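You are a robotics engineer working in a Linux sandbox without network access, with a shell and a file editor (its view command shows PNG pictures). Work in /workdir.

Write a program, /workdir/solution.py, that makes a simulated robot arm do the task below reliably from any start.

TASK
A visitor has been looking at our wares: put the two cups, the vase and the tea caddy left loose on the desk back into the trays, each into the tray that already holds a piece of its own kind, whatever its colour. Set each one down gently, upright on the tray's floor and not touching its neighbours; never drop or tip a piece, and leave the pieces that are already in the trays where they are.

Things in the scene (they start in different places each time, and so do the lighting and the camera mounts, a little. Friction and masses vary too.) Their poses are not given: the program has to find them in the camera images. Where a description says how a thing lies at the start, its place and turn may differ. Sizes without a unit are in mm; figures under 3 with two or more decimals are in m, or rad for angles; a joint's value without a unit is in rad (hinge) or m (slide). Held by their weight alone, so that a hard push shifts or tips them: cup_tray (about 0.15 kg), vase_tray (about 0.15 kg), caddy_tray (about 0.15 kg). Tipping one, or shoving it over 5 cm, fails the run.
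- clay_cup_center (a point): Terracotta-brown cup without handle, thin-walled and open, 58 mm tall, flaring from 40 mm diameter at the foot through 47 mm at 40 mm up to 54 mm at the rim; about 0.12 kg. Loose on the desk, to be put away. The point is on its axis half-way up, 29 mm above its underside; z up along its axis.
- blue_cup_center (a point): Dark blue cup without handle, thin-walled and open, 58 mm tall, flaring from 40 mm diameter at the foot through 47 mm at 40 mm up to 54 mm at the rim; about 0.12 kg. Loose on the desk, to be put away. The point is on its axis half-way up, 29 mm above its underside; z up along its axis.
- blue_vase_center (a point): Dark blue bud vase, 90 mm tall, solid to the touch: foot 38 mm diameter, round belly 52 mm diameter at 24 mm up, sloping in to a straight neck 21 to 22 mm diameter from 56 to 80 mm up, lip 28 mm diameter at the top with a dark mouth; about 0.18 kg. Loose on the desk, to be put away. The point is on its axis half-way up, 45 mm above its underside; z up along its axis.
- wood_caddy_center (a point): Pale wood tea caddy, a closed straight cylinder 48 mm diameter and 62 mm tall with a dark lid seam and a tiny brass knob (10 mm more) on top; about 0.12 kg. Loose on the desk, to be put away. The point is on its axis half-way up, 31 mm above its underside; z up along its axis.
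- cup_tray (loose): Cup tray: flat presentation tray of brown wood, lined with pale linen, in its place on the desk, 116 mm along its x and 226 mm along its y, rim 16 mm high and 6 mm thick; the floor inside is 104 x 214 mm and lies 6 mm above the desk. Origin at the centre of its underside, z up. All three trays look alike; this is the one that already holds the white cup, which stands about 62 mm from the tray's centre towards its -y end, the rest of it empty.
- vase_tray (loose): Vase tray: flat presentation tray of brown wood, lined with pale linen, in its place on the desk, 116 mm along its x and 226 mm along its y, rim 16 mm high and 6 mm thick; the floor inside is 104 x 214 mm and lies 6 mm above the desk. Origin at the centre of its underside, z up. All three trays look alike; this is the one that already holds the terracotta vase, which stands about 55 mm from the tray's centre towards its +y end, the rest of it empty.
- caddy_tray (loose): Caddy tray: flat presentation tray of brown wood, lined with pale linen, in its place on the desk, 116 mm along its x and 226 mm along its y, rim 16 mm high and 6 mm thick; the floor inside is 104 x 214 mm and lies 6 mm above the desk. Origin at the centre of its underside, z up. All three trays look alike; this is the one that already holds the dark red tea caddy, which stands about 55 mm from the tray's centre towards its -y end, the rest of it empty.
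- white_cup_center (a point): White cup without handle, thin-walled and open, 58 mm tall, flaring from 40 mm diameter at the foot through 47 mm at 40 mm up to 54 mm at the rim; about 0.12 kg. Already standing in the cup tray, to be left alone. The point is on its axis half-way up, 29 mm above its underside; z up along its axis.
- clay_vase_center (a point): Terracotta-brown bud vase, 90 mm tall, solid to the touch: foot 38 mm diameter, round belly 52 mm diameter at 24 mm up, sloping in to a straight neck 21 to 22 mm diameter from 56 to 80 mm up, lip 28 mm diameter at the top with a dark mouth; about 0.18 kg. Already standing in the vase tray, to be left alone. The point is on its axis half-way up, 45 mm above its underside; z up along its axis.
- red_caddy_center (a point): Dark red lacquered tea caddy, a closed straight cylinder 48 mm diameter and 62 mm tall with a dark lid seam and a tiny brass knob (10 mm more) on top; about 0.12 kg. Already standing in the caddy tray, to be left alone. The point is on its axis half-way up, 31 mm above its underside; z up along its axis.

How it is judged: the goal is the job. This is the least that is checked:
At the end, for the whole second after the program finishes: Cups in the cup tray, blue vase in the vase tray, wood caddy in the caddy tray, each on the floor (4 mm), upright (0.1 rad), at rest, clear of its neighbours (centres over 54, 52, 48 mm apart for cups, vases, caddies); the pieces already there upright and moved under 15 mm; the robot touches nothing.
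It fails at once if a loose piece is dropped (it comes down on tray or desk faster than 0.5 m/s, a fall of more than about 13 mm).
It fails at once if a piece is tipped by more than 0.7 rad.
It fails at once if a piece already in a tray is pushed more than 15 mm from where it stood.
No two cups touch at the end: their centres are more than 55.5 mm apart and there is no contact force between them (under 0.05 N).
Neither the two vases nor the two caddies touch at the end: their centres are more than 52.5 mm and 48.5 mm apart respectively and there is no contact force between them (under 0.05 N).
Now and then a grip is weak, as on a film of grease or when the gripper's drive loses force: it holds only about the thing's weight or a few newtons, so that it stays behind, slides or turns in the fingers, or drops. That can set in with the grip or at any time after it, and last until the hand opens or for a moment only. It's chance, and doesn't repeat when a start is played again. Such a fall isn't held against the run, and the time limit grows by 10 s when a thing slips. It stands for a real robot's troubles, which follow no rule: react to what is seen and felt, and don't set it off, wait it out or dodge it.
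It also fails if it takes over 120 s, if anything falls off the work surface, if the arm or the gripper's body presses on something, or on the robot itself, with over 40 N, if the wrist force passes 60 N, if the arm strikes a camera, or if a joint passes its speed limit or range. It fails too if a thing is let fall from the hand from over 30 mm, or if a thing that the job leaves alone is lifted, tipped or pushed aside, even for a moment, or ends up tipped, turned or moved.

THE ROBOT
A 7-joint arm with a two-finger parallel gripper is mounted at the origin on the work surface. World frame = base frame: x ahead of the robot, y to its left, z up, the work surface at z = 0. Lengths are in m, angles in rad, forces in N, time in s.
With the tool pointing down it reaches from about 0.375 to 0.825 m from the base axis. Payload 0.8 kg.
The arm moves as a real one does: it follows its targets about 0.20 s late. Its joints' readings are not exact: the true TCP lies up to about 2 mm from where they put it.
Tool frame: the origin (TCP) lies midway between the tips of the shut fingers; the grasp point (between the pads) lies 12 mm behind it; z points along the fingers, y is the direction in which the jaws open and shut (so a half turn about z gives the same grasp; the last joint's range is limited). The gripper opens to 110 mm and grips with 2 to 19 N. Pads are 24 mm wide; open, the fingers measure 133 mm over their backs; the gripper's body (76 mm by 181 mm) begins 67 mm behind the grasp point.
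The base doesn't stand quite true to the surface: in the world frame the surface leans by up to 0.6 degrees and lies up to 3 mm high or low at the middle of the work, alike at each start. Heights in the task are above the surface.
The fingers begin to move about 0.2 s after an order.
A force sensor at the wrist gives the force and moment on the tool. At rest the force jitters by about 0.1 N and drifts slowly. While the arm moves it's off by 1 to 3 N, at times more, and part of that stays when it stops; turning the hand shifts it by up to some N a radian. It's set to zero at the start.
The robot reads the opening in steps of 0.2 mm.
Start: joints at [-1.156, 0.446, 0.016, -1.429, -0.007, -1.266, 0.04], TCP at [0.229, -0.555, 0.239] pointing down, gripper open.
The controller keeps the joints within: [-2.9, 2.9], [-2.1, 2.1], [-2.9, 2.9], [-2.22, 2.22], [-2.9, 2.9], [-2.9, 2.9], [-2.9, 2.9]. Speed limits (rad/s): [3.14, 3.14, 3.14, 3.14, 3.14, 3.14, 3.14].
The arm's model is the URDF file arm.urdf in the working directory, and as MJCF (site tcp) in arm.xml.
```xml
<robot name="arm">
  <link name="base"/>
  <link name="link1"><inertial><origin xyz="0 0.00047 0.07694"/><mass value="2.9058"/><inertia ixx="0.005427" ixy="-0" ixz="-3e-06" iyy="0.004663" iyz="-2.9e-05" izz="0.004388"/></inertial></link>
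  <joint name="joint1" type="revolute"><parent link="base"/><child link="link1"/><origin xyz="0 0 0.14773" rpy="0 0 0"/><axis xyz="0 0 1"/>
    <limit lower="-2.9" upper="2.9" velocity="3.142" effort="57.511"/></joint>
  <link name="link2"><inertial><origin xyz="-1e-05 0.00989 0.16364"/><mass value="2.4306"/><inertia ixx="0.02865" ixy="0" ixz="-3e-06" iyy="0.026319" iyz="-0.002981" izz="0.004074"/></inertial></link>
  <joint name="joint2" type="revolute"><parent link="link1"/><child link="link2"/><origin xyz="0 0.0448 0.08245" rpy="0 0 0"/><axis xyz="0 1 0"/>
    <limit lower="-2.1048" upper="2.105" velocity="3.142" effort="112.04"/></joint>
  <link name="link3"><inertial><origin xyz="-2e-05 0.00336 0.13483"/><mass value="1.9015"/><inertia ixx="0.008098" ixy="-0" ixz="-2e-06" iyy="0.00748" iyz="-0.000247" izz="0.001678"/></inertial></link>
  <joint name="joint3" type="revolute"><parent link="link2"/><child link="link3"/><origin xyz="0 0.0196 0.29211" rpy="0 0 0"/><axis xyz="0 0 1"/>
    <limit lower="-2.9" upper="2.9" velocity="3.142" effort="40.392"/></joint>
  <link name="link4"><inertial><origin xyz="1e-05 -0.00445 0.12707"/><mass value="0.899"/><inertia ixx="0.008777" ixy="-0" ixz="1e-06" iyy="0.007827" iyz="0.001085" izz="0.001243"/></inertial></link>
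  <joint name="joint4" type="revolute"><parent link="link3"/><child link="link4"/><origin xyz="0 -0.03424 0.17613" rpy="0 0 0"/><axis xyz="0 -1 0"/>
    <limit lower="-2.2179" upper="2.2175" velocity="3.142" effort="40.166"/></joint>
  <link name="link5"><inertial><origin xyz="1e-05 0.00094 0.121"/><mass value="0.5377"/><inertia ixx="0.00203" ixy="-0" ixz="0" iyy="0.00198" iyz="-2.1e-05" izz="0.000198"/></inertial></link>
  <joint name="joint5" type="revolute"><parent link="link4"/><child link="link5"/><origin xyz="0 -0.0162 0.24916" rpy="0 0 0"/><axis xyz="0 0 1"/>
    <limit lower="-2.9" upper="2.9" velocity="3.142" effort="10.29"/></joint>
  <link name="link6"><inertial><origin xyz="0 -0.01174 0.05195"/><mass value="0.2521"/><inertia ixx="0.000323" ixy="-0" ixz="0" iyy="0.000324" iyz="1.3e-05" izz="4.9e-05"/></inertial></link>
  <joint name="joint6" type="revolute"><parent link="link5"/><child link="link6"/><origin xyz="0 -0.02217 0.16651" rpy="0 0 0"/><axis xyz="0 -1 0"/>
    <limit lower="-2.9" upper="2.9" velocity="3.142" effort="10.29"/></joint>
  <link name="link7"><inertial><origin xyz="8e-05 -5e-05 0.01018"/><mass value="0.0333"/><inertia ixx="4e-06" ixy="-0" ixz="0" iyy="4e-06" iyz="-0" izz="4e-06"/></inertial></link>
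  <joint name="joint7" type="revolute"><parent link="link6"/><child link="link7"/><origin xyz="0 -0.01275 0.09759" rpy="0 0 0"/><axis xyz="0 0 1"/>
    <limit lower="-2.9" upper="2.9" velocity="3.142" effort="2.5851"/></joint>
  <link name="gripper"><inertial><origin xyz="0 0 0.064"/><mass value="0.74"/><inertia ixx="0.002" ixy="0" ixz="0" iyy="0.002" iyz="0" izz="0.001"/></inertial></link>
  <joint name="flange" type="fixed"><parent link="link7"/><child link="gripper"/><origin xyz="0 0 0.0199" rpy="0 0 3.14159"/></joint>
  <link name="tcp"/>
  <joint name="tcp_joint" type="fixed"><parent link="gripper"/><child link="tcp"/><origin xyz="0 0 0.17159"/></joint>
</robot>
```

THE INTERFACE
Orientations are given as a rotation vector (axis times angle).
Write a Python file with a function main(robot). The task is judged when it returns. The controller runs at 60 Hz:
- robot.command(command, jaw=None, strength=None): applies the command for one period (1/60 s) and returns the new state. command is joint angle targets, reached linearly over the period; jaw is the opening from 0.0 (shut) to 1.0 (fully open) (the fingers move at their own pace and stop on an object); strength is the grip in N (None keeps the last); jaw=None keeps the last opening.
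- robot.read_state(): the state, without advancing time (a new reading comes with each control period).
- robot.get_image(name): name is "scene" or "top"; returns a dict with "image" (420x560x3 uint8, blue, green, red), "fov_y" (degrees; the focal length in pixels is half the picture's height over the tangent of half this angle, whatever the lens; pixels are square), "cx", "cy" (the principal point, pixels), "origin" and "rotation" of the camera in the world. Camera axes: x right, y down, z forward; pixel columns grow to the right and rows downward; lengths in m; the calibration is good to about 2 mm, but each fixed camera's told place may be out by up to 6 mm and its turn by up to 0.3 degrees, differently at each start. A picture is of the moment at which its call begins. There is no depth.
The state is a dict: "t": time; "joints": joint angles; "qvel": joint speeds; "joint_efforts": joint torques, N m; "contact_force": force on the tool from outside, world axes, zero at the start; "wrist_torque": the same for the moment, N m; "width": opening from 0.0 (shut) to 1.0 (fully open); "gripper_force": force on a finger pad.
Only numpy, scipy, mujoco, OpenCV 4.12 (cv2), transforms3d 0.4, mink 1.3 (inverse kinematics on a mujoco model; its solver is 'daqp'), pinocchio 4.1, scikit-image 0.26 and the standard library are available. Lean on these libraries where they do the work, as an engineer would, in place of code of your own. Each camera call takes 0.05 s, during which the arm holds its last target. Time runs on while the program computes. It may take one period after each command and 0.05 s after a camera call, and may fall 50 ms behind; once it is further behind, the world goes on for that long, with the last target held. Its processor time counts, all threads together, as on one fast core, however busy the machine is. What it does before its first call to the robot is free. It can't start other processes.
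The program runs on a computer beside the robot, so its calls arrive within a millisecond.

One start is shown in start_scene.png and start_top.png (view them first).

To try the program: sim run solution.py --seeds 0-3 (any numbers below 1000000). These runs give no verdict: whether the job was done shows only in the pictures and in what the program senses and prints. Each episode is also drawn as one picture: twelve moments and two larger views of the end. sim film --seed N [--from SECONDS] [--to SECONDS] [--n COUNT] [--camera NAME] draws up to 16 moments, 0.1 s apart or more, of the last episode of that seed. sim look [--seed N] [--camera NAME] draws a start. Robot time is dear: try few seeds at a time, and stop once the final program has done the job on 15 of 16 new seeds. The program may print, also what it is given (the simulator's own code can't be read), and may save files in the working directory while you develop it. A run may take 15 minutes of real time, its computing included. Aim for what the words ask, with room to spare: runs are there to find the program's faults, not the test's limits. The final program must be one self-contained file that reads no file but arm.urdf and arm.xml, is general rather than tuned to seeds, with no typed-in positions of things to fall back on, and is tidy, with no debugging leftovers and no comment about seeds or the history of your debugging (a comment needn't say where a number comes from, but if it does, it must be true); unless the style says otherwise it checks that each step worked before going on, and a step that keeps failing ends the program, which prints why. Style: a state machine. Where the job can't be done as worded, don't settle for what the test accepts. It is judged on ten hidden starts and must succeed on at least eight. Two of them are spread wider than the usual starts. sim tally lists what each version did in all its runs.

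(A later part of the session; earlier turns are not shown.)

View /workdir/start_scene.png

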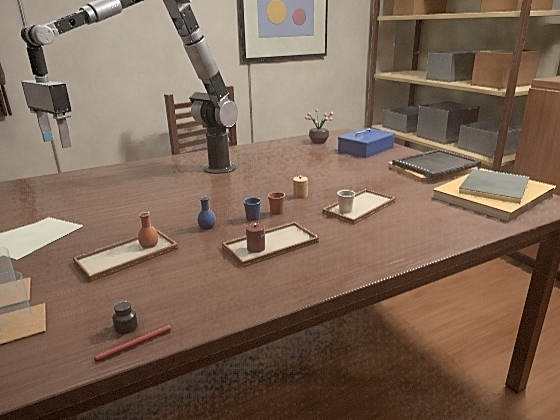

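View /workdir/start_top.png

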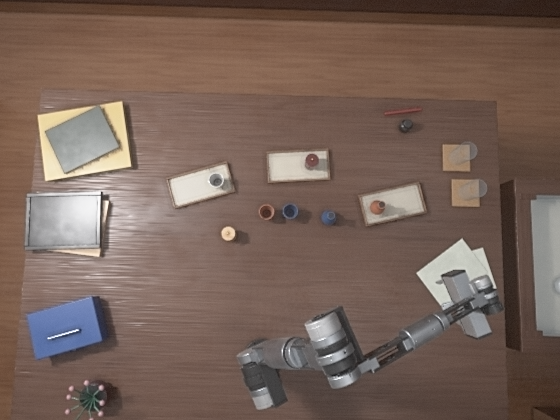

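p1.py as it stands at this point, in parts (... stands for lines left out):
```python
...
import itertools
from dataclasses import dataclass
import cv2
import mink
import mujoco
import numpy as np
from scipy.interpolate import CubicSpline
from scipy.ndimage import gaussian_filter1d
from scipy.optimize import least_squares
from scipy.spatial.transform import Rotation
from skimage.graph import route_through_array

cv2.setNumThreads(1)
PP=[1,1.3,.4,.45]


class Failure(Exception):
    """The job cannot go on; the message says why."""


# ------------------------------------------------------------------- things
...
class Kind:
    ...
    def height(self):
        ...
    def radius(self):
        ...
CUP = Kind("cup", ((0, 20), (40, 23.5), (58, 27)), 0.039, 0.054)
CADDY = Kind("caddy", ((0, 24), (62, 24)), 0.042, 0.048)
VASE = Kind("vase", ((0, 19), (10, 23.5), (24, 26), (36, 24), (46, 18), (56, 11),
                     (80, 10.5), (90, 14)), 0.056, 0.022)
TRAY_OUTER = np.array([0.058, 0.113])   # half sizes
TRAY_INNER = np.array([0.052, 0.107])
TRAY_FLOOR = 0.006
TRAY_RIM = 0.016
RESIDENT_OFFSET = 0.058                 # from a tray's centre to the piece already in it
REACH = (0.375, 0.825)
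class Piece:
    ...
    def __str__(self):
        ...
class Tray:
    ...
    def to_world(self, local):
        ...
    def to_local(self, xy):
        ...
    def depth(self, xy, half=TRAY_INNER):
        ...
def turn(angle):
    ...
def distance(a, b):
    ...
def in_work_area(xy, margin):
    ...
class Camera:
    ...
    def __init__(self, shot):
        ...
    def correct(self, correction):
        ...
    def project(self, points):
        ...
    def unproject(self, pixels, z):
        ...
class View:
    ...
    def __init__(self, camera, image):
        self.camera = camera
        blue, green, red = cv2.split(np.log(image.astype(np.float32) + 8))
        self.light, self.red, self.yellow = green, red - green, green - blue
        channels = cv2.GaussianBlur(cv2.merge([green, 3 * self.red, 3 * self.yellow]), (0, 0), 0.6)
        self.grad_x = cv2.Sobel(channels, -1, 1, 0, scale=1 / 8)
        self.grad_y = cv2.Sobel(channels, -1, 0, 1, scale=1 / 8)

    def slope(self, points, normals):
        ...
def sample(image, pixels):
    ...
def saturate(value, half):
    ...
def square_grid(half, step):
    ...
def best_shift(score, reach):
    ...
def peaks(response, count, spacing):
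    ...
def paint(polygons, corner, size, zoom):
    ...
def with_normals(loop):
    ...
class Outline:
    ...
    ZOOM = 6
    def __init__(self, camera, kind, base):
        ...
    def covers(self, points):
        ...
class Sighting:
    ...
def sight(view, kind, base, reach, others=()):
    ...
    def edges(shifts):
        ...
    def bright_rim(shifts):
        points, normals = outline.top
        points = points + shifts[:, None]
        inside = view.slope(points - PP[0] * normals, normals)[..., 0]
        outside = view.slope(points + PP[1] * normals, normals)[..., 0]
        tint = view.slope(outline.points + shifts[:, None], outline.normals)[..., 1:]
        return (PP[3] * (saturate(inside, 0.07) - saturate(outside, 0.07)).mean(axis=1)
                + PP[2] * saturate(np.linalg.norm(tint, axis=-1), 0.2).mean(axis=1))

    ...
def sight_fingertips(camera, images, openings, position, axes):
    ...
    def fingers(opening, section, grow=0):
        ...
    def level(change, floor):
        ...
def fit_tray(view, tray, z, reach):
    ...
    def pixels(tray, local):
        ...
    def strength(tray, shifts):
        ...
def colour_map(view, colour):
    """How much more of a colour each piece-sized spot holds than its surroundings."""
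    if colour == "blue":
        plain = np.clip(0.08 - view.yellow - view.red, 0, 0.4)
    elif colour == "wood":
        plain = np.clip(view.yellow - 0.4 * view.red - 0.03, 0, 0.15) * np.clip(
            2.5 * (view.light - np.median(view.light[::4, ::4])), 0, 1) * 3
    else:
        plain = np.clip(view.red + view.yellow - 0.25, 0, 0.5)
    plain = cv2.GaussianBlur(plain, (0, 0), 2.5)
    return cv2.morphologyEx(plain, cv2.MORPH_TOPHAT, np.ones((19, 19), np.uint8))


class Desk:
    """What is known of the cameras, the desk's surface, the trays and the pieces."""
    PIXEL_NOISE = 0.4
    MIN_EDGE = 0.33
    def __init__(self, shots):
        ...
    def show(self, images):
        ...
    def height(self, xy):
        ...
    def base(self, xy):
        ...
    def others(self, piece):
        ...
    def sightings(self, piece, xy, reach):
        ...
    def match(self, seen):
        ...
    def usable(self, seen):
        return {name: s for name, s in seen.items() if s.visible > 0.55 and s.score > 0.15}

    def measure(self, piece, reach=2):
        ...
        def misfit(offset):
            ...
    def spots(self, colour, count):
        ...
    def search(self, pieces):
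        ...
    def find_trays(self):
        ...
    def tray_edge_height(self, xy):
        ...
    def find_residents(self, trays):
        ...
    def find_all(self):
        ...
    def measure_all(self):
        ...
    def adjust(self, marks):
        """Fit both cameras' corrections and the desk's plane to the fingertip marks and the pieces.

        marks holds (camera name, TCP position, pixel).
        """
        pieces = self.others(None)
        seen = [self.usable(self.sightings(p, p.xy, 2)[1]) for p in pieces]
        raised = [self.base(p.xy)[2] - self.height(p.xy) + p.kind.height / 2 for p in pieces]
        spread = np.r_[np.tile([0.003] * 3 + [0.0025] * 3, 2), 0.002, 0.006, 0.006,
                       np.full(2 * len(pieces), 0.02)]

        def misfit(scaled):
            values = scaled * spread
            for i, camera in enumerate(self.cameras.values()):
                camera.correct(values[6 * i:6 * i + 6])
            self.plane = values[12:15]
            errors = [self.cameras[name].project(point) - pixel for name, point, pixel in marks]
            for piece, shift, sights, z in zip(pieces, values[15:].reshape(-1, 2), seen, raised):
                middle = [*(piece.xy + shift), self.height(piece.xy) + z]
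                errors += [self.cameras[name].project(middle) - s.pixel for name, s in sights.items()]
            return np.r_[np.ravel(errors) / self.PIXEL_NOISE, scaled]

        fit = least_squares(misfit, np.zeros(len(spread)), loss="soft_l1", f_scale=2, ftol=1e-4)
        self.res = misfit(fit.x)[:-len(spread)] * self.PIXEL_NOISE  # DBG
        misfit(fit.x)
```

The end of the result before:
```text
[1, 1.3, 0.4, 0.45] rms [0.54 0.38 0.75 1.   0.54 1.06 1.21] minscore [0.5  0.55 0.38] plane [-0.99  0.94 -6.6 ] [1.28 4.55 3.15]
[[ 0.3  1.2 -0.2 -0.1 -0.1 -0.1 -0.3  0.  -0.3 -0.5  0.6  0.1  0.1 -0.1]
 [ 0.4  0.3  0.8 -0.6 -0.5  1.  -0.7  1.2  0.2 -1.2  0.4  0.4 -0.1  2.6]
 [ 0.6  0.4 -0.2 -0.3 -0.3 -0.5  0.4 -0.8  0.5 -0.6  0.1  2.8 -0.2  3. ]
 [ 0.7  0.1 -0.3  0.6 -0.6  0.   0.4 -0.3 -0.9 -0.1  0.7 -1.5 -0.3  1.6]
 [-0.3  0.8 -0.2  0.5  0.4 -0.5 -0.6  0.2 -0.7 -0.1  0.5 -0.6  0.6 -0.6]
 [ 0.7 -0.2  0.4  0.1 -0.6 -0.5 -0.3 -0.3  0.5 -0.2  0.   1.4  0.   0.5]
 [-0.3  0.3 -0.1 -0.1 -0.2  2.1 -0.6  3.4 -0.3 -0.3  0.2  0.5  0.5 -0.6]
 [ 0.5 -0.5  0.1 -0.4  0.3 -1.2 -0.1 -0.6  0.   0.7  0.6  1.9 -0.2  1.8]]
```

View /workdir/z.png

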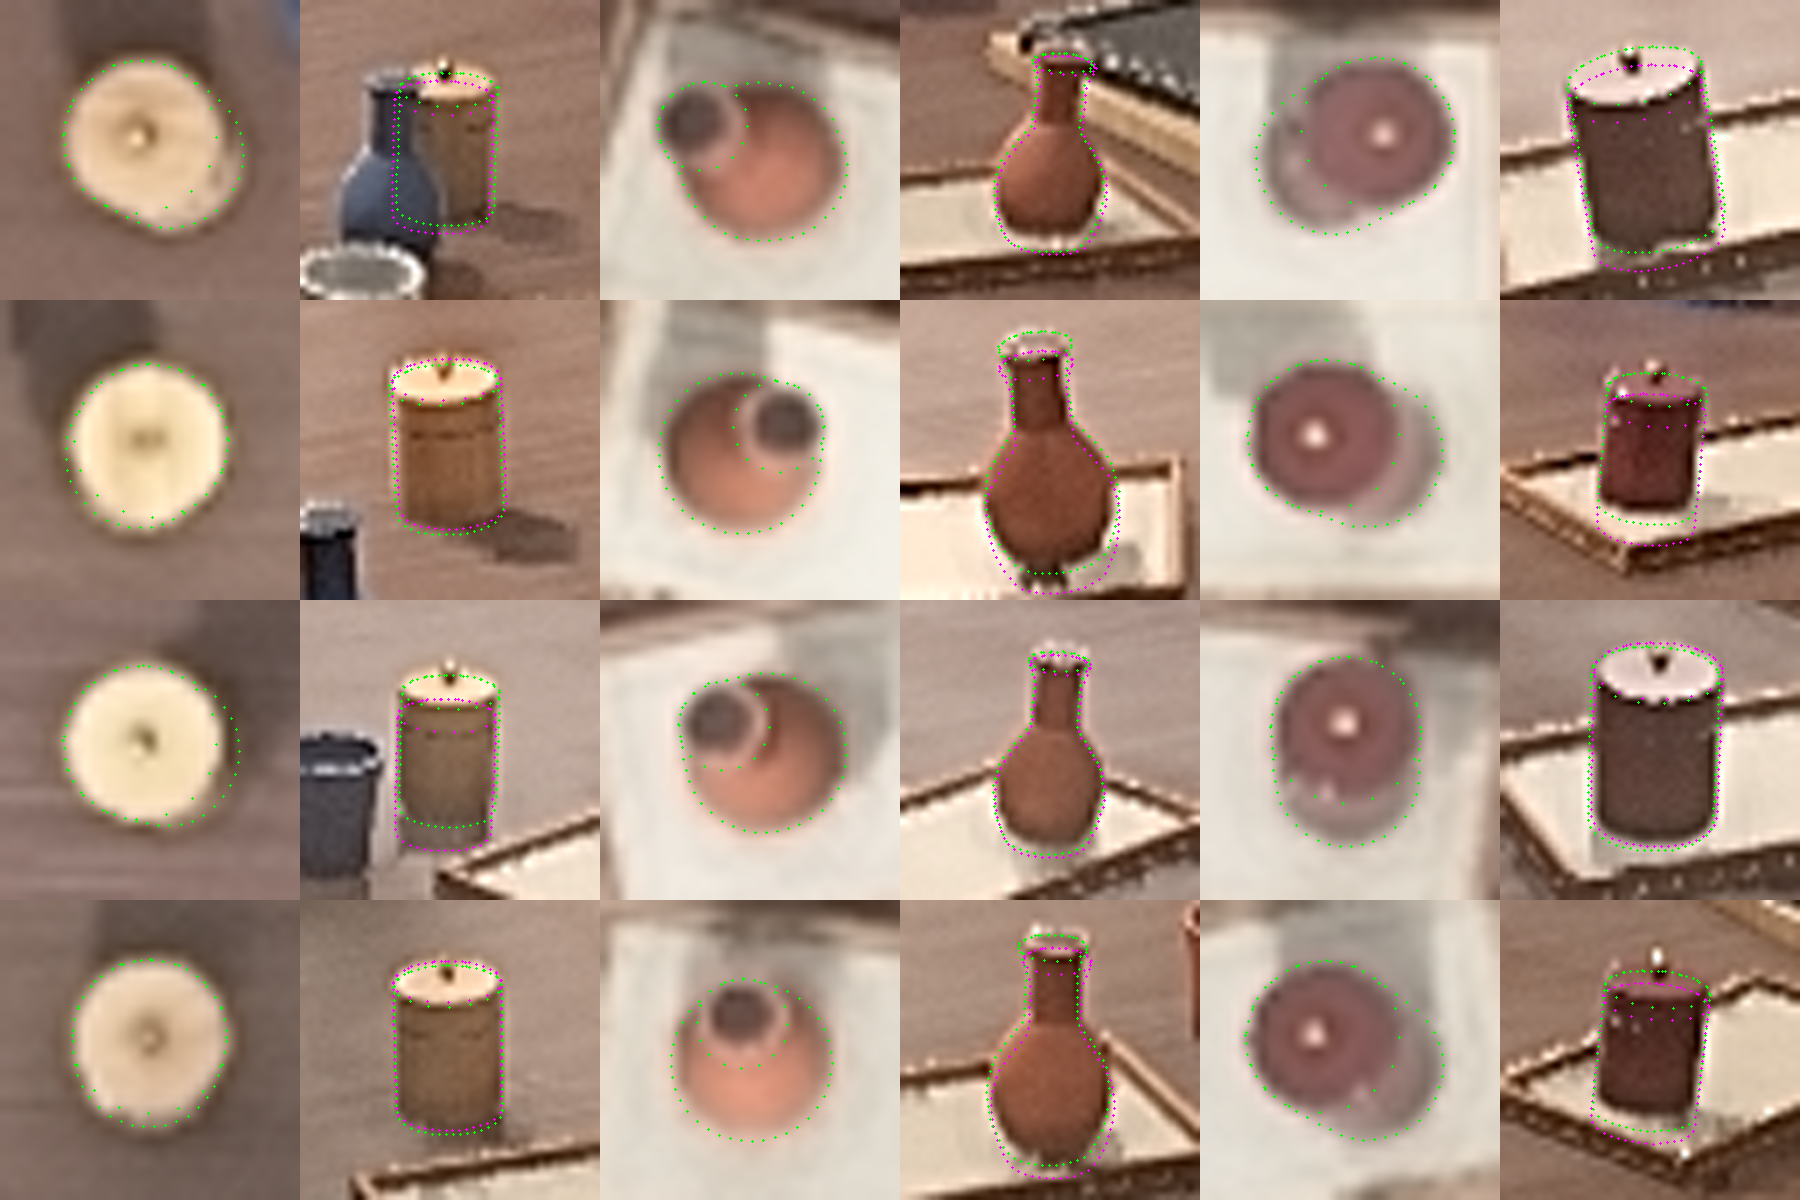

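```bash
cd /workdir; python - <<'E'
s=open('p1.py').read()
s=s.replace("""        channels = cv2.GaussianBlur(cv2.merge([green, 3 * self.red, 3 * self.yellow]), (0, 0), 0.6)
        self.grad_x = cv2.Sobel(channels, -1, 1, 0, scale=1 / 8)
        self.grad_y = cv2.Sobel(channels, -1, 0, 1, scale=1 / 8)
""","""        smooth = cv2.GaussianBlur(image.astype(np.float32), (0, 0), 0.6)
        channels = cv2.transform(smooth, np.array([[0, 1, 0], [0, -3, 3], [-3, 3, 0]]))
        scale = 1 / (8 * cv2.GaussianBlur(smooth[..., 1] + 8, (0, 0), 3))[..., None]
        self.grad_x = cv2.Sobel(channels, -1, 1, 0) * scale
        self.grad_y = cv2.Sobel(channels, -1, 0, 1) * scale
""")
open('p1.py','w').write(s)
E
OMP_NUM_THREADS=1 python t2.py; OMP_NUM_THREADS=1 python t1.py | grep -v ^cal | cut -c1-400
```

```text
[1, 1.3, 0.4, 0.45] rms [0.51 0.45 0.84 1.   0.44 0.53 0.92] minscore [0.61 0.57 0.39] plane [-0.05  1.07 -4.7 ] [1.06 2.38 2.55]
[[ 0.1 -0.2 -0.2  0.   0.1  0.1 -0.4 -0.2 -0.3 -0.1  0.8  0.2  0.   0.1]
 [ 0.4  0.6  0.8  0.  -0.4  2.  -0.6 -0.7  0.3 -0.3  0.2 -0.7 -0.4 -0.6]
 [ 0.4  0.6 -0.1  0.5  0.  -0.3  0.6 -0.8  0.7 -0.6 -0.3  0.6 -0.2  0. ]
 [ 0.5  0.6 -0.2  1.  -0.7  1.   0.2 -0.7 -0.8 -0.4  0.6 -0.6 -0.3  3.4]
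 [-0.2  0.9 -0.3  0.7  0.4 -0.4 -0.6 -0.3 -0.6  0.   0.5 -0.4  0.6 -0.5]
 [ 0.9  0.6  0.4  0.4 -0.5 -0.1 -0.1 -0.4  0.6 -0.2 -0.5 -0.4 -0.2  0. ]
 [-0.2  0.3  0.   0.1 -0.3  2.  -0.8  3.4 -0.1 -0.3  0.4  0.6  0.6 -0.5]
 [ 0.5  0.1 -0.2  0.5  0.3 -0.9 -0.2 -0.7  0.   0.5  0.7  0.5  0.2 -0.2]]
   [[0.17, 0.16, 0.16, 0.0, 0.0], [2.05, 2.21], ('wood', [0.35, 0.35, 0.33, 0.23, 0.17, 0.14], [0.48, 0.51, 0.67, 0.45, 0.45, 0.48]), ('clay', [0.32, 0.18, 0.16, 0.12, 0.12], [0.82, 0.35, 0.47, 0.43, 0.24]), ('blue', [0.38, 0.34, 0.07, 0.06, 0.06, 0.06], [0.86, 0.48, 0.28, 0.24, 0.26, 0.27, 0.62, 0.72, 0.24, 0.24, 0.25, 0.26])]
   plane [-0.3  -0.86 -8.67] marks [-0.15  0.33  0.28 -0.35  0.15 -0.11 -0.26  0.55] rms 0.12 0.34 t 0.74 0.1
    0.80 0.55 v1.0 | 0.79 0.63 v1.0 | 0.56 0.57 v0.8 | 0.56 0.48 v1.0 | 0.59 0.46 v1.0 | 0.52 0.51 v1.0 | 0.53 0.60 v1.0
    [  3.01 -62.47] [ -7.91 -59.01] [ -5.56 -51.14] [ 0.5  -0.26] [ 0.43 -0.04] [0.43 0.03] [0.4  0.28]
   [[0.16, 0.14, 0.13, 0.0, 0.0], [1.89, 2.11], ('wood', [0.35, 0.33, 0.31, 0.26, 0.2, 0.2], [0.63, 0.45, 0.51, 0.49, 0.48, 0.43]), ('clay', [0.35, 0.13, 0.11, 0.1], [0.73, 0.4, 0.25, 0.29]), ('blue', [0.39, 0.37, 0.06, 0.06, 0.06], [0.74, 0.47, 0.26, 0.19, 0.23, 0.57, 0.71, 0.22, 0.21, 0.2])]
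   plane [ 0.54  2.98 -2.19] marks [ 0.24 -0.25  0.14 -0.08  0.07  0.34  0.28  0.14] rms 0.45 1.88 t 0.82 0.09
    0.61 0.55 v1.0 | 0.57 0.61 v1.0 | 0.55 0.56 v0.8 | 0.57 0.44 v0.5 | 0.42 0.52 v1.0 | 0.53 0.57 v1.0 | 0.52 0.48 v1.0
    [  0.15 -55.93] [ -4.34 -50.51] [  4.12 -53.81] [ 0.56 -0.21] [ 0.47 -0.08] [0.48 0.15] [0.43 0.22]
   [[0.15, 0.15, 0.15, 0.0, 0.0], [1.94, 2.11], ('wood', [0.4, 0.31, 0.3, 0.28, 0.25, 0.22], [0.69, 0.51, 0.46, 0.5, 0.45, 0.49]), ('clay', [0.34, 0.13, 0.11, 0.11], [0.79, 0.42, 0.33, 0.42]), ('blue', [0.39, 0.36, 0.06, 0.06, 0.06], [0.83, 0.49, 0.19, 0.26, 0.23, 0.59, 0.71, 0.23, 0.22, 0.22])]
   plane [ 0.16  2.21 -2.26] marks [-0.03  0.28  0.29 -0.07  0.35 -0.3   0.16  0.11] rms 0.27 0.76 t 0.68 0.07
    0.68 0.52 v0.6 | 0.70 0.66 v1.0 | 0.52 0.61 v1.0 | 0.61 0.47 v1.0 | 0.39 0.52 v1.0 | 0.53 0.51 v1.0 | 0.54 0.55 v1.0
    [ -7.42 -63.65] [  0.93 -59.6 ] [ -6.56 -51.72] [ 0.49 -0.04] [0.41 0.17] [ 0.57 -0.24] [ 0.4  -0.13]
   [[0.17, 0.15, 0.14, 0.0, 0.0], [1.98, 2.21], ('wood', [0.37, 0.28, 0.27, 0.17, 0.17, 0.16], [0.71, 0.46, 0.49, 0.41, 0.43, 0.46]), ('clay', [0.41, 0.18, 0.14, 0.13], [0.89, 0.43, 0.39, 0.41]), ('blue', [0.39, 0.36, 0.05, 0.04, 0.04], [0.86, 0.48, 0.17, 0.23, 0.23, 0.67, 0.71, 0.21, 0.23, 0.24])]
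   plane [ 0.18  0.2  -5.82] marks [-0.07 -0.21 -0.06  0.26  0.07  0.39  0.19 -0.32] rms 0.37 0.93 t 0.76 0.12
    0.82 0.61 v0.7 | 0.77 0.66 v1.0 | 0.53 0.59 v0.9 | 0.64 0.48 v1.0 | 0.53 0.49 v1.0 | 0.51 0.63 v1.0 | 0.52 0.56 v1.0
    [  9.82 -51.87] [ -0.15 -61.2 ] [ -3.36 -45.01] [0.44 0.15] [ 0.61 -0.25] [0.4  0.24] [ 0.39 -0.15]
   [[0.16, 0.15, 0.12, 0.0, 0.0], [2.0, 2.21], ('wood', [0.32, 0.31, 0.3, 0.18, 0.15, 0.14], [0.71, 0.46, 0.48, 0.47, 0.45, 0.42]), ('clay', [0.29, 0.14, 0.12, 0.12], [0.8, 0.4, 0.36, 0.44]), ('blue', [0.38, 0.37, 0.06, 0.05, 0.05], [0.86, 0.49, 0.3, 0.26, 0.28, 0.61, 0.76, 0.25, 0.25, 0.26])]
   plane [ 2.17  0.16 -1.91] marks [-0.18 -0.13 -0.5  -0.22  0.1   0.22  0.34  0.03] rms 0.29 0.76 t 0.71 0.07
    0.73 0.55 v1.0 | 0.76 0.65 v1.0 | 0.59 0.63 v1.0 | 0.62 0.50 v1.0 | 0.52 0.48 v1.0 | 0.52 0.65 v1.0 | 0.50 0.57 v1.0
    [ 10.02 -60.49] [  3.07 -62.28] [  5.54 -41.63] [ 0.5 -0. ] [0.49 0.17] [ 0.52 -0.2 ] [0.46 0.1 ]
   [[0.18, 0.16, 0.12, 0.0, 0.0], [1.91, 2.1], ('wood', [0.33, 0.31, 0.3, 0.22, 0.18, 0.15], [0.68, 0.48, 0.46, 0.48, 0.44, 0.47]), ('clay', [0.25, 0.1, 0.09], [0.72, 0.29, 0.33]), ('blue', [0.39, 0.36, 0.06, 0.05, 0.05], [0.77, 0.48, 0.26, 0.22, 0.24, 0.61, 0.73, 0.21, 0.21, 0.22])]
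   plane [-0.77  0.48 -7.58] marks [-0.33  0.    0.02 -0.19  0.31  0.14 -0.    0.17] rms 0.23 0.51 t 0.67 0.1
    0.65 0.49 v1.0 | 0.64 0.60 v1.0 | 0.57 0.58 v1.0 | 0.63 0.43 v1.0 | 0.46 0.52 v1.0 | 0.49 0.48 v1.0 | 0.53 0.51 v1.0
    [ -6.26 -61.44] [ -0.56 -56.08] [ -6.84 -55.89] [ 0.53 -0.21] [0.43 0.15] [ 0.45 -0.01] [ 0.53 -0.1 ]
   [[0.14, 0.14, 0.14, 0.01, 0.0], [1.87, 2.09], ('wood', [0.34, 0.3, 0.29, 0.26, 0.19, 0.18], [0.67, 0.44, 0.5, 0.47, 0.46, 0.42]), ('clay', [0.31, 0.12, 0.11, 0.1], [0.74, 0.27, 0.37, 0.37]), ('blue', [0.34, 0.31, 0.05, 0.04, 0.04], [0.42, 0.78, 0.18, 0.17, 0.24, 0.67, 0.53, 0.22, 0.21, 0.19])]
   plane [-1.68  5.81 -6.44] marks [-0.22 -0.34 -0.21  0.08  0.01  0.35 -0.07  0.18] rms 0.44 1.92 t 0.83 0.1
    0.66 0.53 v1.0 | 0.68 0.58 v1.0 | 0.52 0.51 v1.0 | 0.58 0.51 v1.0 | 0.48 0.46 v1.0 | 0.52 0.51 v1.0 | 0.51 0.52 v1.0
    [ -2.52 -61.43] [ -6.5  -49.82] [  3.1  -55.48] [ 0.46 -0.17] [0.43 0.09] [ 0.51 -0.03] [0.39 0.18]
   [[0.13, 0.13, 0.12, 0.0, 0.0], [1.86, 2.05], ('wood', [0.32, 0.31, 0.28, 0.22, 0.18, 0.18], [0.52, 0.44, 0.69, 0.49, 0.45, 0.42]), ('clay', [0.34, 0.11, 0.1, 0.08], [0.78, 0.39, 0.44, 0.35]), ('blue', [0.35, 0.33, 0.06, 0.04, 0.04], [0.79, 0.43, 0.35, 0.15, 0.25, 0.57, 0.67, 0.4, 0.2, 0.18])]
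   plane [-0.7  -2.43 -2.74] marks [-0.1   0.35  0.23 -0.05  0.58 -0.02  0.33  0.09] rms 0.26 0.65 t 0.9 0.12
    0.70 0.57 v1.0 | 0.65 0.61 v0.8 | 0.47 0.56 v1.0 | 0.61 0.47 v1.0 | 0.49 0.44 v1.0 | 0.46 0.49 v1.0 | 0.52 0.55 v1.0
    [  0.91 -60.67] [ -1.71 -53.7 ] [-10.44 -52.79] [0.54 0.17] [0.48 0.24] [ 0.54 -0.25] [ 0.45 -0.05]
```

```bash
cd /workdir; python - <<'E'
s=open('p1.py').read()
s=s.replace("\nPP=[1,1.3,.4,.45]","").replace("points - PP[0] * normals","points - normals").replace("PP[1]","1.3").replace("PP[2]","0.4").replace("PP[3]","0.45")
s=s.replace("s.score > 0.15","s.score > 0.3").replace('loss="soft_l1", f_scale=2','loss="cauchy", f_scale=2')
s=s.replace('''    plain = cv2.GaussianBlur(plain, (0, 0), 2.5)
    return cv2.morphologyEx(plain, cv2.MORPH_TOPHAT, np.ones((19, 19), np.uint8))''','''    plain = cv2.GaussianBlur(plain, (0, 0), 2.5)
    ring = np.zeros((25, 25), np.uint8)
    cv2.circle(ring, (12, 12), 12, 1)
    if colour == "wood":    # the only wooden piece has no neighbour of its colour
        return plain - cv2.dilate(plain, ring)
    return plain - cv2.filter2D(plain, -1, ring / ring.sum())''')
open('p1.py','w').write(s)
E
cat > p2.py <<'E'


# ----------------------------------------------------------------- planning

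FINGER_HALF = np.array([0.012, 0.006])   # half sizes of a finger's cross-section
JAW_ROOM = 0.026                         # how much wider than a piece the jaws open
HOVER = 0.135                            # fingertip height that clears every piece


def gap(desk, piece, xy):
    """Free space between a piece put at xy and the nearest other piece."""
    return np.min([distance(xy, p.xy) - p.kind.radius for p in desk.others(piece)],
                  axis=0) - piece.kind.radius


def rim_gap(tray, kind, xy):
    """Free space between a piece's foot at xy and a tray's rim, from inside or outside."""
    foot = np.interp(1000 * TRAY_RIM, *zip(*kind.profile)) / 1000
    return np.maximum(tray.depth(xy), -tray.depth(xy, TRAY_OUTER)) - foot


def is_put_away(desk, piece):
    tray = desk.trays[piece.kind]
    return (piece.standing and tray.depth(piece.xy) > 0
            and rim_gap(tray, piece.kind, piece.xy) > 0.001 and gap(desk, piece, piece.xy) > 0.005)


def jaw_opening(kind):
    return kind.profile[-1][1] / 500 + JAW_ROOM


def choose_yaw(desk, piece, xy, near):
    """The hand's yaw, close to near, that keeps the open fingers clear; and their clearance."""
    finger = np.array([0, jaw_opening(piece.kind) / 2 + FINGER_HALF[1]])
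    others = desk.others(piece)
    offsets = np.array([p.xy - xy for p in others])
    radii = np.array([p.kind.radius for p in others])
    yaws = near + np.radians(np.arange(-90, 90, 5))
    clear = np.array([np.min(distance(np.maximum(
        np.abs(np.abs(offsets @ turn(yaw)) - finger) - FINGER_HALF, 0), 0) - radii) for yaw in yaws])
    best = np.argmax(np.minimum(clear, 0.03) - 0.002 * np.abs(yaws - near))
    return yaws[best], clear[best]


def choose_slot(desk, piece):
    """The roomiest place in the piece's tray that leaves room for a second one of its kind."""
    tray = desk.trays[piece.kind]
    local = square_grid(0.088, 0.004)
    local = local[np.abs(local[:, 0]) < 0.03]
    places = tray.to_world(local)
    room = np.minimum(np.minimum(gap(desk, piece, places), 0.05), 1.3 * rim_gap(tray, piece.kind, places))
    room[~in_work_area(places, -0.01)] = -1
    room -= 0.02 * np.abs(local[:, 0])
    if any(p.kind is piece.kind and p is not piece and tray.depth(p.xy) < 0 for p in desk.loose):
        apart = distance(places[:, None], places) - 2 * piece.kind.radius
        room = np.minimum(room, np.minimum(apart, room).max(axis=1)) + 0.01 * room
    if room.max() < 0.006:
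        raise Failure(f"no room for the {piece} in the {piece.kind.name} tray")
    return places[np.argmax(room)]


def plan_route(desk, piece, goal):
    """A smooth way around the other pieces that crosses few rims, and its tightest gap."""
    cell, corner = 0.005, np.array([0.15, -0.75])
    grid = corner + cell * np.moveaxis(np.indices((150, 300)), 0, -1)
    cost = 1 + 60 * np.clip(1 - gap(desk, piece, grid) / 0.035, 0, None) ** 3
    cost += 100 * ~in_work_area(grid, -0.005)
    for tray in desk.trays.values():
        cost += 4 * (rim_gap(tray, piece.kind, grid) < 0.004)
    ends = [tuple(np.round((xy - corner) / cell).astype(int)) for xy in (piece.xy, goal)]
    cells, _ = route_through_array(cost, *ends)
    route = np.vstack([piece.xy, (corner + cell * np.array(cells))[1:-1], goal])
    pad = 12
    route = np.pad(route, ((pad, pad), (0, 0)), "reflect", reflect_type="odd")
    route = gaussian_filter1d(route, 3, axis=0)[pad:-pad]
    return route, gap(desk, piece, route).min()


# ---------------------------------------------------------------------- arm

RATE = 60
FULL_OPENING = 0.110
GRIP_FORCE = 12


def hand_axes(yaw, lean=0.0):
    """The tool pointing down, turned by yaw, its fingers leaning towards its x axis."""
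    return Rotation.from_euler("ZYX", [yaw, -lean, np.pi]).as_matrix()


class Arm:
    """Smooth, speed-limited moves that a guard function may cut short."""
    JOINT_SPEED = 1.7

    def __init__(self, robot):
        model = mujoco.MjModel.from_xml_path("arm.xml")
        self.model = mink.Configuration(model)
        self.reach = mink.FrameTask("tcp", "site", position_cost=1, orientation_cost=0.3, lm_damping=0.01)
        self.posture = mink.PostureTask(model, [1e-4, 1e-4, 0.05, 1e-4, 1e-4, 1e-4, 1e-4])
        self.limits = [mink.ConfigurationLimit(model, min_distance_from_limits=0.02)]
        self.robot = robot
        self.state = robot.read_state()
        self.target = np.array(self.state["joints"])
        self.posture.set_target(self.target)
        self.opening = FULL_OPENING
        self.forces = [self.state["contact_force"]]

    def pose(self, joints):
        self.model.update(np.array(joints))
        frame = self.model.get_transform_frame_to_world("tcp", "site")
        return frame.translation().copy(), frame.rotation().as_matrix()

    @property
    def position(self):
        """Where the TCP has been told to be."""
        return self.pose(self.target)[0]

    @property
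    def yaw(self):
        """The hand's yaw, counted on past a half turn as the joints do."""
        axes = self.pose(self.target)[1]
        rough = self.target[0] - self.target[6]
        return rough + (np.arctan2(axes[1, 0], axes[0, 0]) - rough + np.pi) % (2 * np.pi) - np.pi

    @property
    def width(self):
        return self.state["width"] * FULL_OPENING

    def force(self, samples=3):
        return np.mean(self.forces[-samples:], axis=0)

    def solve(self, position, axes, seed):
        self.model.update(np.array(seed))
        self.reach.set_target(mink.SE3.from_rotation_and_translation(mink.SO3.from_matrix(axes), position))
        for _ in range(40):
            if np.linalg.norm(self.reach.compute_error(self.model)) < 1e-4:
                return self.model.q.copy()
            step = mink.solve_ik(self.model, [self.reach, self.posture], 1, "daqp", limits=self.limits)
            self.model.integrate_inplace(step, min(1, 0.4 / (np.abs(step).max() + 1e-9)))
        if np.linalg.norm(self.reach.compute_error(self.model)) > 2e-3:
            raise Failure(f"cannot reach {np.round(position, 3)}")
        return self.model.q.copy()

    def step(self):
        self.state = self.robot.command(self.target, jaw=self.opening / FULL_OPENING, strength=GRIP_FORCE)
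        self.forces.append(self.state["contact_force"])

    def wait(self, duration):
        for _ in range(round(duration * RATE)):
            self.step()

    def settle(self, tolerance=0.0005):
        """Wait until the arm has caught up with its target."""
        goal = self.position
        for _ in range(RATE):
            self.step()
            if distance(self.pose(self.state["joints"])[0], goal) < tolerance:
                return

    def halt(self):
        """Give up the part of the move that the arm has not made yet."""
        self.target = np.array(self.state["joints"])

    def move(self, points, axes, speed, ramp=0.4, guard=None, brake=0.0):
        """Pass through TCP poses. Returns the guard's first complaint, or None."""
        joints, times, last = [self.target], [0.0], self.position
        for point, frame in zip(points, axes):
            joints.append(self.solve(point, frame, joints[-1]))
            times.append(times[-1] + max(distance(point, last) / speed, 1e-4,
                                         np.abs(joints[-1] - joints[-2]).max() / self.JOINT_SPEED))
            last = point
        path, length = CubicSpline(times, joints, bc_type="natural"), times[-1]
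        ramp = min(ramp, max(length, 0.2))
        ticks = np.arange(0.5, np.ceil((max(length, ramp) + ramp) * RATE)) / RATE
        pace = np.sin(np.pi / 2 * np.minimum(np.minimum(ticks, ticks[::-1]) / ramp, 1)) ** 2
        along, complaint, fade = 0.0, None, 1.0
        for advance in pace * length / pace.sum():
            along += advance * fade
            self.target = path(along)
            self.step()
            complaint = complaint or (guard and guard())
            if complaint:
                fade -= 1 / max(brake * RATE, 1)
                if fade <= 0:
                    break
        return complaint

    def move_down_pointing(self, points, yaw, speed, **options):
        yaws = np.linspace(self.yaw, yaw, len(points) + 1)[1:]
        return self.move(points, [hand_axes(y) for y in yaws], speed, **options)

    def move_to_height(self, z, speed, **options):
        start = self.position
        count = 1 + int(abs(z - start[2]) / 0.02)
        points = np.linspace(start, [*start[:2], z], count + 1)[1:]
        return self.move_down_pointing(points, self.yaw, speed, **options)

    def swing(self, goal, axes):
        """Travel high above the pieces, on an arc about the base."""
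        start, start_axes = self.pose(self.target)
        share = np.linspace(0, 1, 11)[1:, None]
        polar = [np.array([np.hypot(x, y), np.arctan2(y, x), z]) for x, y, z in (start, goal)]
        radius, bearing, z = (polar[0] + share * (polar[1] - polar[0])).T
        points = np.c_[radius * np.cos(bearing), radius * np.sin(bearing), z]
        sweep = Rotation.from_euler("z", bearing[:, None] - polar[0][1])
        twist = (sweep[-1].inv() * Rotation.from_matrix(axes @ start_axes.T)).as_rotvec()
        frames = sweep * Rotation.from_rotvec(share * twist) * Rotation.from_matrix(start_axes)
        self.move(points, frames.as_matrix(), 0.75, ramp=0.55)

    def move_jaws(self, opening, speed):
        count = int(abs(opening - self.opening) / speed * RATE) + 1
        for self.opening in np.linspace(self.opening, opening, count + 1)[1:]:
            self.step()

    def wait_for_jaws(self):
        """Wait until the fingers have had time to start and have stopped again."""
        self.wait(0.25)
        for _ in range(12):
            before = self.width
            self.wait(0.1)
            if abs(self.width - before) < 0.0005:
                return

    def force_guard(self, limit):
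        """A guard that complains when the wrist force strays from what it is now."""
        start = self.force(6)
        return lambda: "bumped into something" if distance(self.force(), start) > limit else None


# ---------------------------------------------------------------------- job

class Job:
    """The state machine. Each state is a method that returns the next state, or None when done.

    calibrate -> survey -> choose -> approach -> grip -> lift -> carry -> lower -> release
    -> withdraw -> inspect -> choose ...; a slip leads through recover to lower or withdraw.
    """
    MAX_ATTEMPTS = 5
    # Poses that show the fingertips to both cameras: position, yaw, lean.
    SHOW_POSES = (((0.50, -0.22, 0.16), 0.75 - np.pi, -1.0), ((0.50, 0.22, 0.16), np.pi - 0.9, -1.0))

    def __init__(self, robot):
        self.robot = robot
        self.arm = Arm(robot)
        self.park = self.arm.pose(self.arm.target)
        self.desk = Desk({name: robot.get_image(name) for name in ("top", "scene")})
        self.marks = []
        self.piece = self.route = self.held_width = None
        self.first_images = self.pictures()

    def run(self):
        state = self.calibrate
        while state:
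            self.trace(state.__name__)  # DBG
            state = state()

    def say(self, message):
        print(f"{self.arm.state['t']:5.1f} s  {message}")

    def pictures(self, count=2):
        return {name: np.mean([self.robot.get_image(name)["image"] for _ in range(count)],
                              axis=0, dtype=np.float32) for name in self.desk.cameras}

    def surface(self):
        return self.desk.height(self.arm.position[:2])

    def grip_fault(self):
        """A guard for every move with a piece in the hand."""
        if abs(self.arm.width - self.held_width) > 0.0025:
            return "slipped in the fingers"
        if self.arm.state["gripper_force"] < 0.4 * GRIP_FORCE:
            return "is held too weakly"
        return None

    def calibrate(self):
        """Show the fingertips to both cameras, open and shut, and correct the cameras' poses."""
        arm, wide = self.arm, 0.077
        arm.opening = wide
        for attempt in range(3):
            for position, yaw, lean in self.SHOW_POSES:
                goal = np.add(position, [0.04 * attempt, 0, 0])
                arm.swing(goal, hand_axes(yaw, lean))
                arm.settle(0.0003)
                before, width = self.pictures(1), arm.width
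                arm.opening = wide - arm.opening
                arm.wait_for_jaws()
                after = self.pictures(1)
                tcp, axes = arm.pose(arm.state["joints"])
                for name, camera in self.desk.cameras.items():
                    pixel, match = sight_fingertips(camera, (before[name], after[name]),
                                                    (width, arm.width), tcp, axes)
                    self.trace('mark', name, pixel - camera.project(tcp), match)  # DBG
                    if match > 0.4:
                        self.marks.append((name, tcp, pixel))
            names = [name for name, _, _ in self.marks]
            if names.count("top") >= 2 and "scene" in names:
                self.desk.adjust(self.marks)
                return self.survey
        raise Failure("the cameras cannot make out the fingertips")

    def survey(self):
        """Find trays and pieces in the pictures taken with the arm aside."""
        self.desk.show(self.first_images)
        self.desk.find_all()
        self.desk.adjust(self.marks)
        self.desk.measure_all()
        self.trace('survey', self.desk.dbg, self.desk.plane * 1000, self.desk.res[:8])  # DBG
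        self.arm.move([self.arm.position + [0, 0, 0.02]], [hand_axes(self.arm.target[0])], 0.3)
        return self.choose

    def choose(self):
        """Take the piece with the most room for the fingers and for the way to its tray."""
        desk = self.desk
        waiting = [p for p in desk.loose if not is_put_away(desk, p)]
        self.dump()  # DBG
        if not waiting:
            self.say("all four pieces stand in their trays")
            return None
        options, reasons = [], []
        for piece in waiting:
            finger_room = choose_yaw(desk, piece, piece.xy, 0)[1]
            if not piece.standing:
                reasons.append(f"the {piece} does not seem to stand upright")
            elif piece.attempts >= self.MAX_ATTEMPTS:
                reasons.append(f"the {piece} is not in place after {piece.attempts} attempts")
            elif finger_room < 0.002:
                reasons.append(f"no room for the fingers around the {piece}")
            else:
                route, route_room = plan_route(desk, piece, choose_slot(desk, piece))
                merit = min(finger_room, route_room, 0.02) - 0.005 * distance(piece.xy, self.arm.position[:2])
                options.append((merit, piece, route, route_room))
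        if not options:
            raise Failure("; ".join(reasons))
        _, self.piece, self.route, route_room = max(options, key=lambda option: option[0])
        self.piece.attempts += 1
        # Low, so that a fall does no harm, but whatever is still between the fingertips clears a rim.
        self.carry_height = self.piece.kind.height + TRAY_RIM + 0.004
        if route_room < 0.005:
            self.carry_height += VASE.height
        self.say(f"fetching the {self.piece}")
        self.trace('room', route_room * 1000, self.route[-1] * 1000)  # DBG
        return self.approach

    def approach(self):
        arm, piece = self.arm, self.piece
        yaw, _ = choose_yaw(self.desk, piece, piece.xy, np.arctan2(*piece.xy[::-1]))
        arm.opening = jaw_opening(piece.kind)
        base = self.desk.base(piece.xy)
        arm.swing(np.array([*piece.xy, self.desk.height(piece.xy) + HOVER]), hand_axes(yaw))
        arm.settle(0.002)
        trouble = arm.move_to_height(base[2] + piece.kind.height + 0.008, 0.15, ramp=0.25,
                                     guard=arm.force_guard(6))
        trouble = trouble or arm.move_to_height(base[2] + piece.kind.tip_height, 0.05, ramp=0.2,
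                                                guard=arm.force_guard(3))
        if trouble:
            arm.halt()
            self.say(f"{trouble} on the way down to the {piece}")
            return self.withdraw
        arm.settle()
        return self.grip

    def grip(self):
        arm, kind = self.arm, self.piece.kind
        arm.move_jaws(kind.grip_width + 0.012, 0.12)
        arm.move_jaws(kind.grip_width - 0.008, 0.04)
        arm.opening = 0.0
        arm.wait_for_jaws()
        self.held_width = arm.width
        self.trace('width', arm.width * 1000, arm.state['gripper_force'], arm.force(6))  # DBG
        if abs(arm.width - kind.grip_width) > 0.008 or self.grip_fault():
            self.say(f"poor grip on the {self.piece}: {1000 * arm.width:.0f} mm, "
                     f"{arm.state['gripper_force']:.1f} N")
            return self.release
        return self.lift

    def lift(self):
        arm = self.arm
        unloaded = arm.force(10)[2]
        self.trouble = arm.move_to_height(self.surface() + self.carry_height, 0.07, ramp=0.25,
                                          guard=self.grip_fault, brake=0.1)
        if not self.trouble:
            arm.settle(0.001)
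            arm.wait(0.1)
            self.trace('weight', unloaded - arm.force(6)[2])  # DBG
            self.trouble = self.grip_fault()
        return self.recover if self.trouble else self.carry

    def carry(self):
        arm = self.arm
        yaw, _ = choose_yaw(self.desk, self.piece, self.route[-1], arm.yaw)
        bearing = np.arctan2(*self.route[-1][::-1])
        if abs(yaw - bearing) > 2.6:
            yaw -= np.pi * np.sign(yaw - bearing)
        route = self.route[::-3][::-1]
        route = route[1:] if len(route) > 1 else route
        bumped = arm.force_guard(7)
        self.trouble = arm.move_down_pointing(
            np.c_[route, self.desk.height(route) + self.carry_height], yaw, 0.18, ramp=0.6,
            guard=lambda: self.grip_fault() or bumped(), brake=0.25)
        return self.recover if self.trouble else self.lower

    def recover(self):
        """After a slip: if anything is left in the hand, set it down on the nearest level spot."""
        arm, kind = self.arm, self.piece.kind
        self.say(f"the {self.piece} {self.trouble}")
        arm.wait_for_jaws()
        if arm.width < 0.002:
            return self.withdraw
        here = arm.position
        level = np.min([rim_gap(t, kind, self.route) for t in self.desk.trays.values()], axis=0) > 0.003
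        level[[0, -1]] = True
        spot = min(self.route[level], key=lambda xy: distance(xy, here[:2]))
        if distance(spot, here[:2]) > 0.004:
            arm.move_down_pointing([np.array([*spot, here[2]])], arm.yaw, 0.08)
        return self.lower

    def lower(self):
        """Go down until the wrist feels the piece's weight taken off it."""
        arm, kind = self.arm, self.piece.kind
        arm.settle(0.001)
        arm.wait(0.1)
        expected = self.desk.base(arm.position[:2])[2] + kind.tip_height
        hanging = arm.force(6)[2]

        def guard():
            if arm.width < min(0.5 * width, width - 0.003):
                return "lost"
            return "landed" if arm.force()[2] - hanging > 1.0 else None

        width = arm.width
        for _ in range(4):
            event = None
            if arm.position[2] > expected + 0.006:
                event = arm.move_to_height(expected + 0.005, 0.025, ramp=0.15, guard=guard)
            event = event or arm.move_to_height(expected - 0.008, 0.007, ramp=0.05, guard=guard)
            if event:
                arm.halt()
            arm.wait(0.3)
            self.trace('touch', event, (arm.position[2] - expected) * 1000, arm.force(6)[2] - hanging, max(f[2] for f in arm.forces[-30:]) - hanging, arm.width * 1000)  # DBG
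            if arm.width < 0.002:
                self.say(f"the {self.piece} slid out of the fingers")
                return self.withdraw
            if arm.force(6)[2] - hanging > 0.6 or arm.position[2] < expected - 0.006:
                return self.release
            width = arm.width
        raise Failure(f"cannot feel the {self.piece} touch down")

    def release(self):
        arm = self.arm
        arm.opening = min(arm.opening + arm.width, FULL_OPENING)
        arm.move_jaws(arm.opening + 0.005, 0.025)
        arm.opening = jaw_opening(self.piece.kind)
        arm.wait_for_jaws()
        if arm.width < arm.opening - 0.005:
            raise Failure(f"the fingers do not let go of the {self.piece}")
        return self.withdraw

    def withdraw(self):
        """Rise straight up and move out of the cameras' way."""
        arm = self.arm
        arm.move_to_height(max(self.surface() + HOVER, arm.position[2]), 0.18, ramp=0.3)
        arm.opening = jaw_opening(self.piece.kind)
        arm.swing(*self.park)
        arm.settle(0.01)
        return self.inspect

    def inspect(self):
        """See where the piece has ended up, and that the others are where they were."""
        desk = self.desk
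        desk.show(self.pictures())
        desk.search([self.piece])
        desk.measure_all()
        for piece in desk.loose:
            if not piece.standing and piece is not self.piece:
                desk.search([piece])
                desk.measure(piece)
        self.trace('miss', (self.piece.xy - self.route[-1]) * 1000, desk.dbg[-1])  # DBG
        return self.choose

    def trace(self, *a):  # DBG
        np.set_printoptions(suppress=True, linewidth=250, precision=1)  # DBG
        if len(a) > 1: print('   %.1f' % self.arm.state['t'], *[round(float(x), 2) if isinstance(x, float) else x for x in a])  # DBG
        TRACE.append((self.arm.state['t'], a))  # DBG
    def dump(self):  # DBG
        d = self.desk  # DBG
        print('     ', ' | '.join('%s %.0f,%.0f %.2f/%.2f' % (str(p)[:9], *(p.xy * 1000), p.dbg[0]['top'].score, p.dbg[0]['scene'].score) for p in d.pieces))  # DBG
        print('      gaps', np.array([[gap(d, p, p.xy), rim_gap(d.trays[p.kind], p.kind, p.xy)] for p in d.loose]).ravel() * 1000)  # DBG


def main(robot):
    robot = Rec(robot)  # DBG
    try:
        Job(robot).run()
    except Failure as failure:
        print(f"Stopped: {failure}")
    finally: robot.save()  # DBG
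TRACE = []  # DBG
class Rec:  # DBG
    def __init__(s, r): s.r = r; s.log = []; s.im = []; s.t = 0  # DBG
    def read_state(s): return s.r.read_state()  # DBG
    def get_image(s, n): x = s.r.get_image(n); s.im.append((s.t, n, x)); return x  # DBG
    def command(s, q, **k): x = s.r.command(q, **k); s.t = x['t']; s.log.append(dict(x, q=np.array(q), **k)); return x  # DBG
    def save(s): import pickle; n = int(s.im[0][2]['origin'][0] * 1e7); print('log', n); pickle.dump((s.log, s.im, TRACE), open('logs/%d.pkl' % n, 'wb'))  # DBG
E
mkdir -p logs; cat p1.py p2.py > dev.py
cat > fake2.py <<'E'
# offline kinematic dry run: recorded pictures, ideal arm
import pickle,glob,sys,time,numpy as np,dev
from dev import *
class F:
    def __init__(s,o): s.o=o; s.q=np.array([-1.156, 0.446, 0.016, -1.429, -0.007, -1.266, 0.04]); s.t=0; s.w=1; s.mx=np.zeros(7); s.n=0; s.f=0; s.qm=np.zeros(7); s.job=None; s.zmin=1
    def read_state(s): return dict(t=s.t,joints=s.q.copy(),contact_force=np.array([0,0,s.f]),width=s.w,gripper_force=12)
    def command(s,q,jaw,strength):
        s.mx=np.maximum(s.mx,abs(q-s.q)*60); s.qm=np.maximum(s.qm,abs(q)); s.q=q.copy(); s.t+=1/60; s.w=jaw; j=s.job; s.f=0
        st=[a[0] for t,a in TRACE if len(a)==1][-1]; p=j.arm.position
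        if st in('calibrate','survey'): s.zmin=min(s.zmin,p[2])
        if j.piece: s.w=max(jaw,j.piece.kind.grip_width/.11)
        if st=='lower' and p[2]<j.desk.base(p[:2])[2]+j.piece.kind.tip_height: s.f=3
        return s.read_state()
    def get_image(s,n):
        s.n+=1; return s.o[0 if s.n<=6 else 2+(s.n-7)//2][n]
def insp(self): self.piece.xy=self.route[-1].copy(); return self.choose
Job.inspect=insp; Job.dump=lambda s:0; Job.say=lambda s,m:0; Job.trace=lambda s,*a:TRACE.append((0,a))
for f in sorted(glob.glob('cal/*')):
    TRACE.clear(); r=F(pickle.load(open(f,'rb'))); t=time.process_time(); j=Job(r); r.job=j; j.run()
    print(round(r.t,1),r.mx.round(2),r.qm.round(2),round(r.zmin,3),[int(a[1]) for t,a in TRACE if a[0]=='room'],[int(gap(j.desk,p,p.xy)*1000) for p in j.desk.loose],[int(rim_gap(j.desk.trays[p.kind],p.kind,p.xy)*1000) for p in j.desk.loose],j.desk.dbg[2][1])
E
OMP_NUM_THREADS=1 python fake2.py
```

```text
Traceback (most recent call last):
  File "/workdir/fake2.py", line 19, in <module>
    TRACE.clear(); r=F(pickle.load(open(f,'rb'))); t=time.process_time(); j=Job(r); r.job=j; j.run()
                                                                                             ~~~~~^^
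  File "/workdir/dev.py", line 758, in run
    state = state()
  File "/workdir/dev.py", line 785, in calibrate
    arm.swing(goal, hand_axes(yaw, lean))
    ~~~~~~~~~^^^^^^^^^^^^^^^^^^^^^^^^^^^^
  File "/workdir/dev.py", line 711, in swing
    self.move(points, frames.as_matrix(), 0.75, ramp=0.55)
    ~~~~~~~~~^^^^^^^^^^^^^^^^^^^^^^^^^^^^^^^^^^^^^^^^^^^^^
  File "/workdir/dev.py", line 671, in move
    joints.append(self.solve(point, frame, joints[-1]))
                  ~~~~~~~~~~^^^^^^^^^^^^^^^^^^^^^^^^^^
  File "/workdir/dev.py", line 644, in solve
    raise Failure(f"cannot reach {np.round(position, 3)}")
dev.Failure: cannot reach [ 0.539 -0.09   0.16 ]
```

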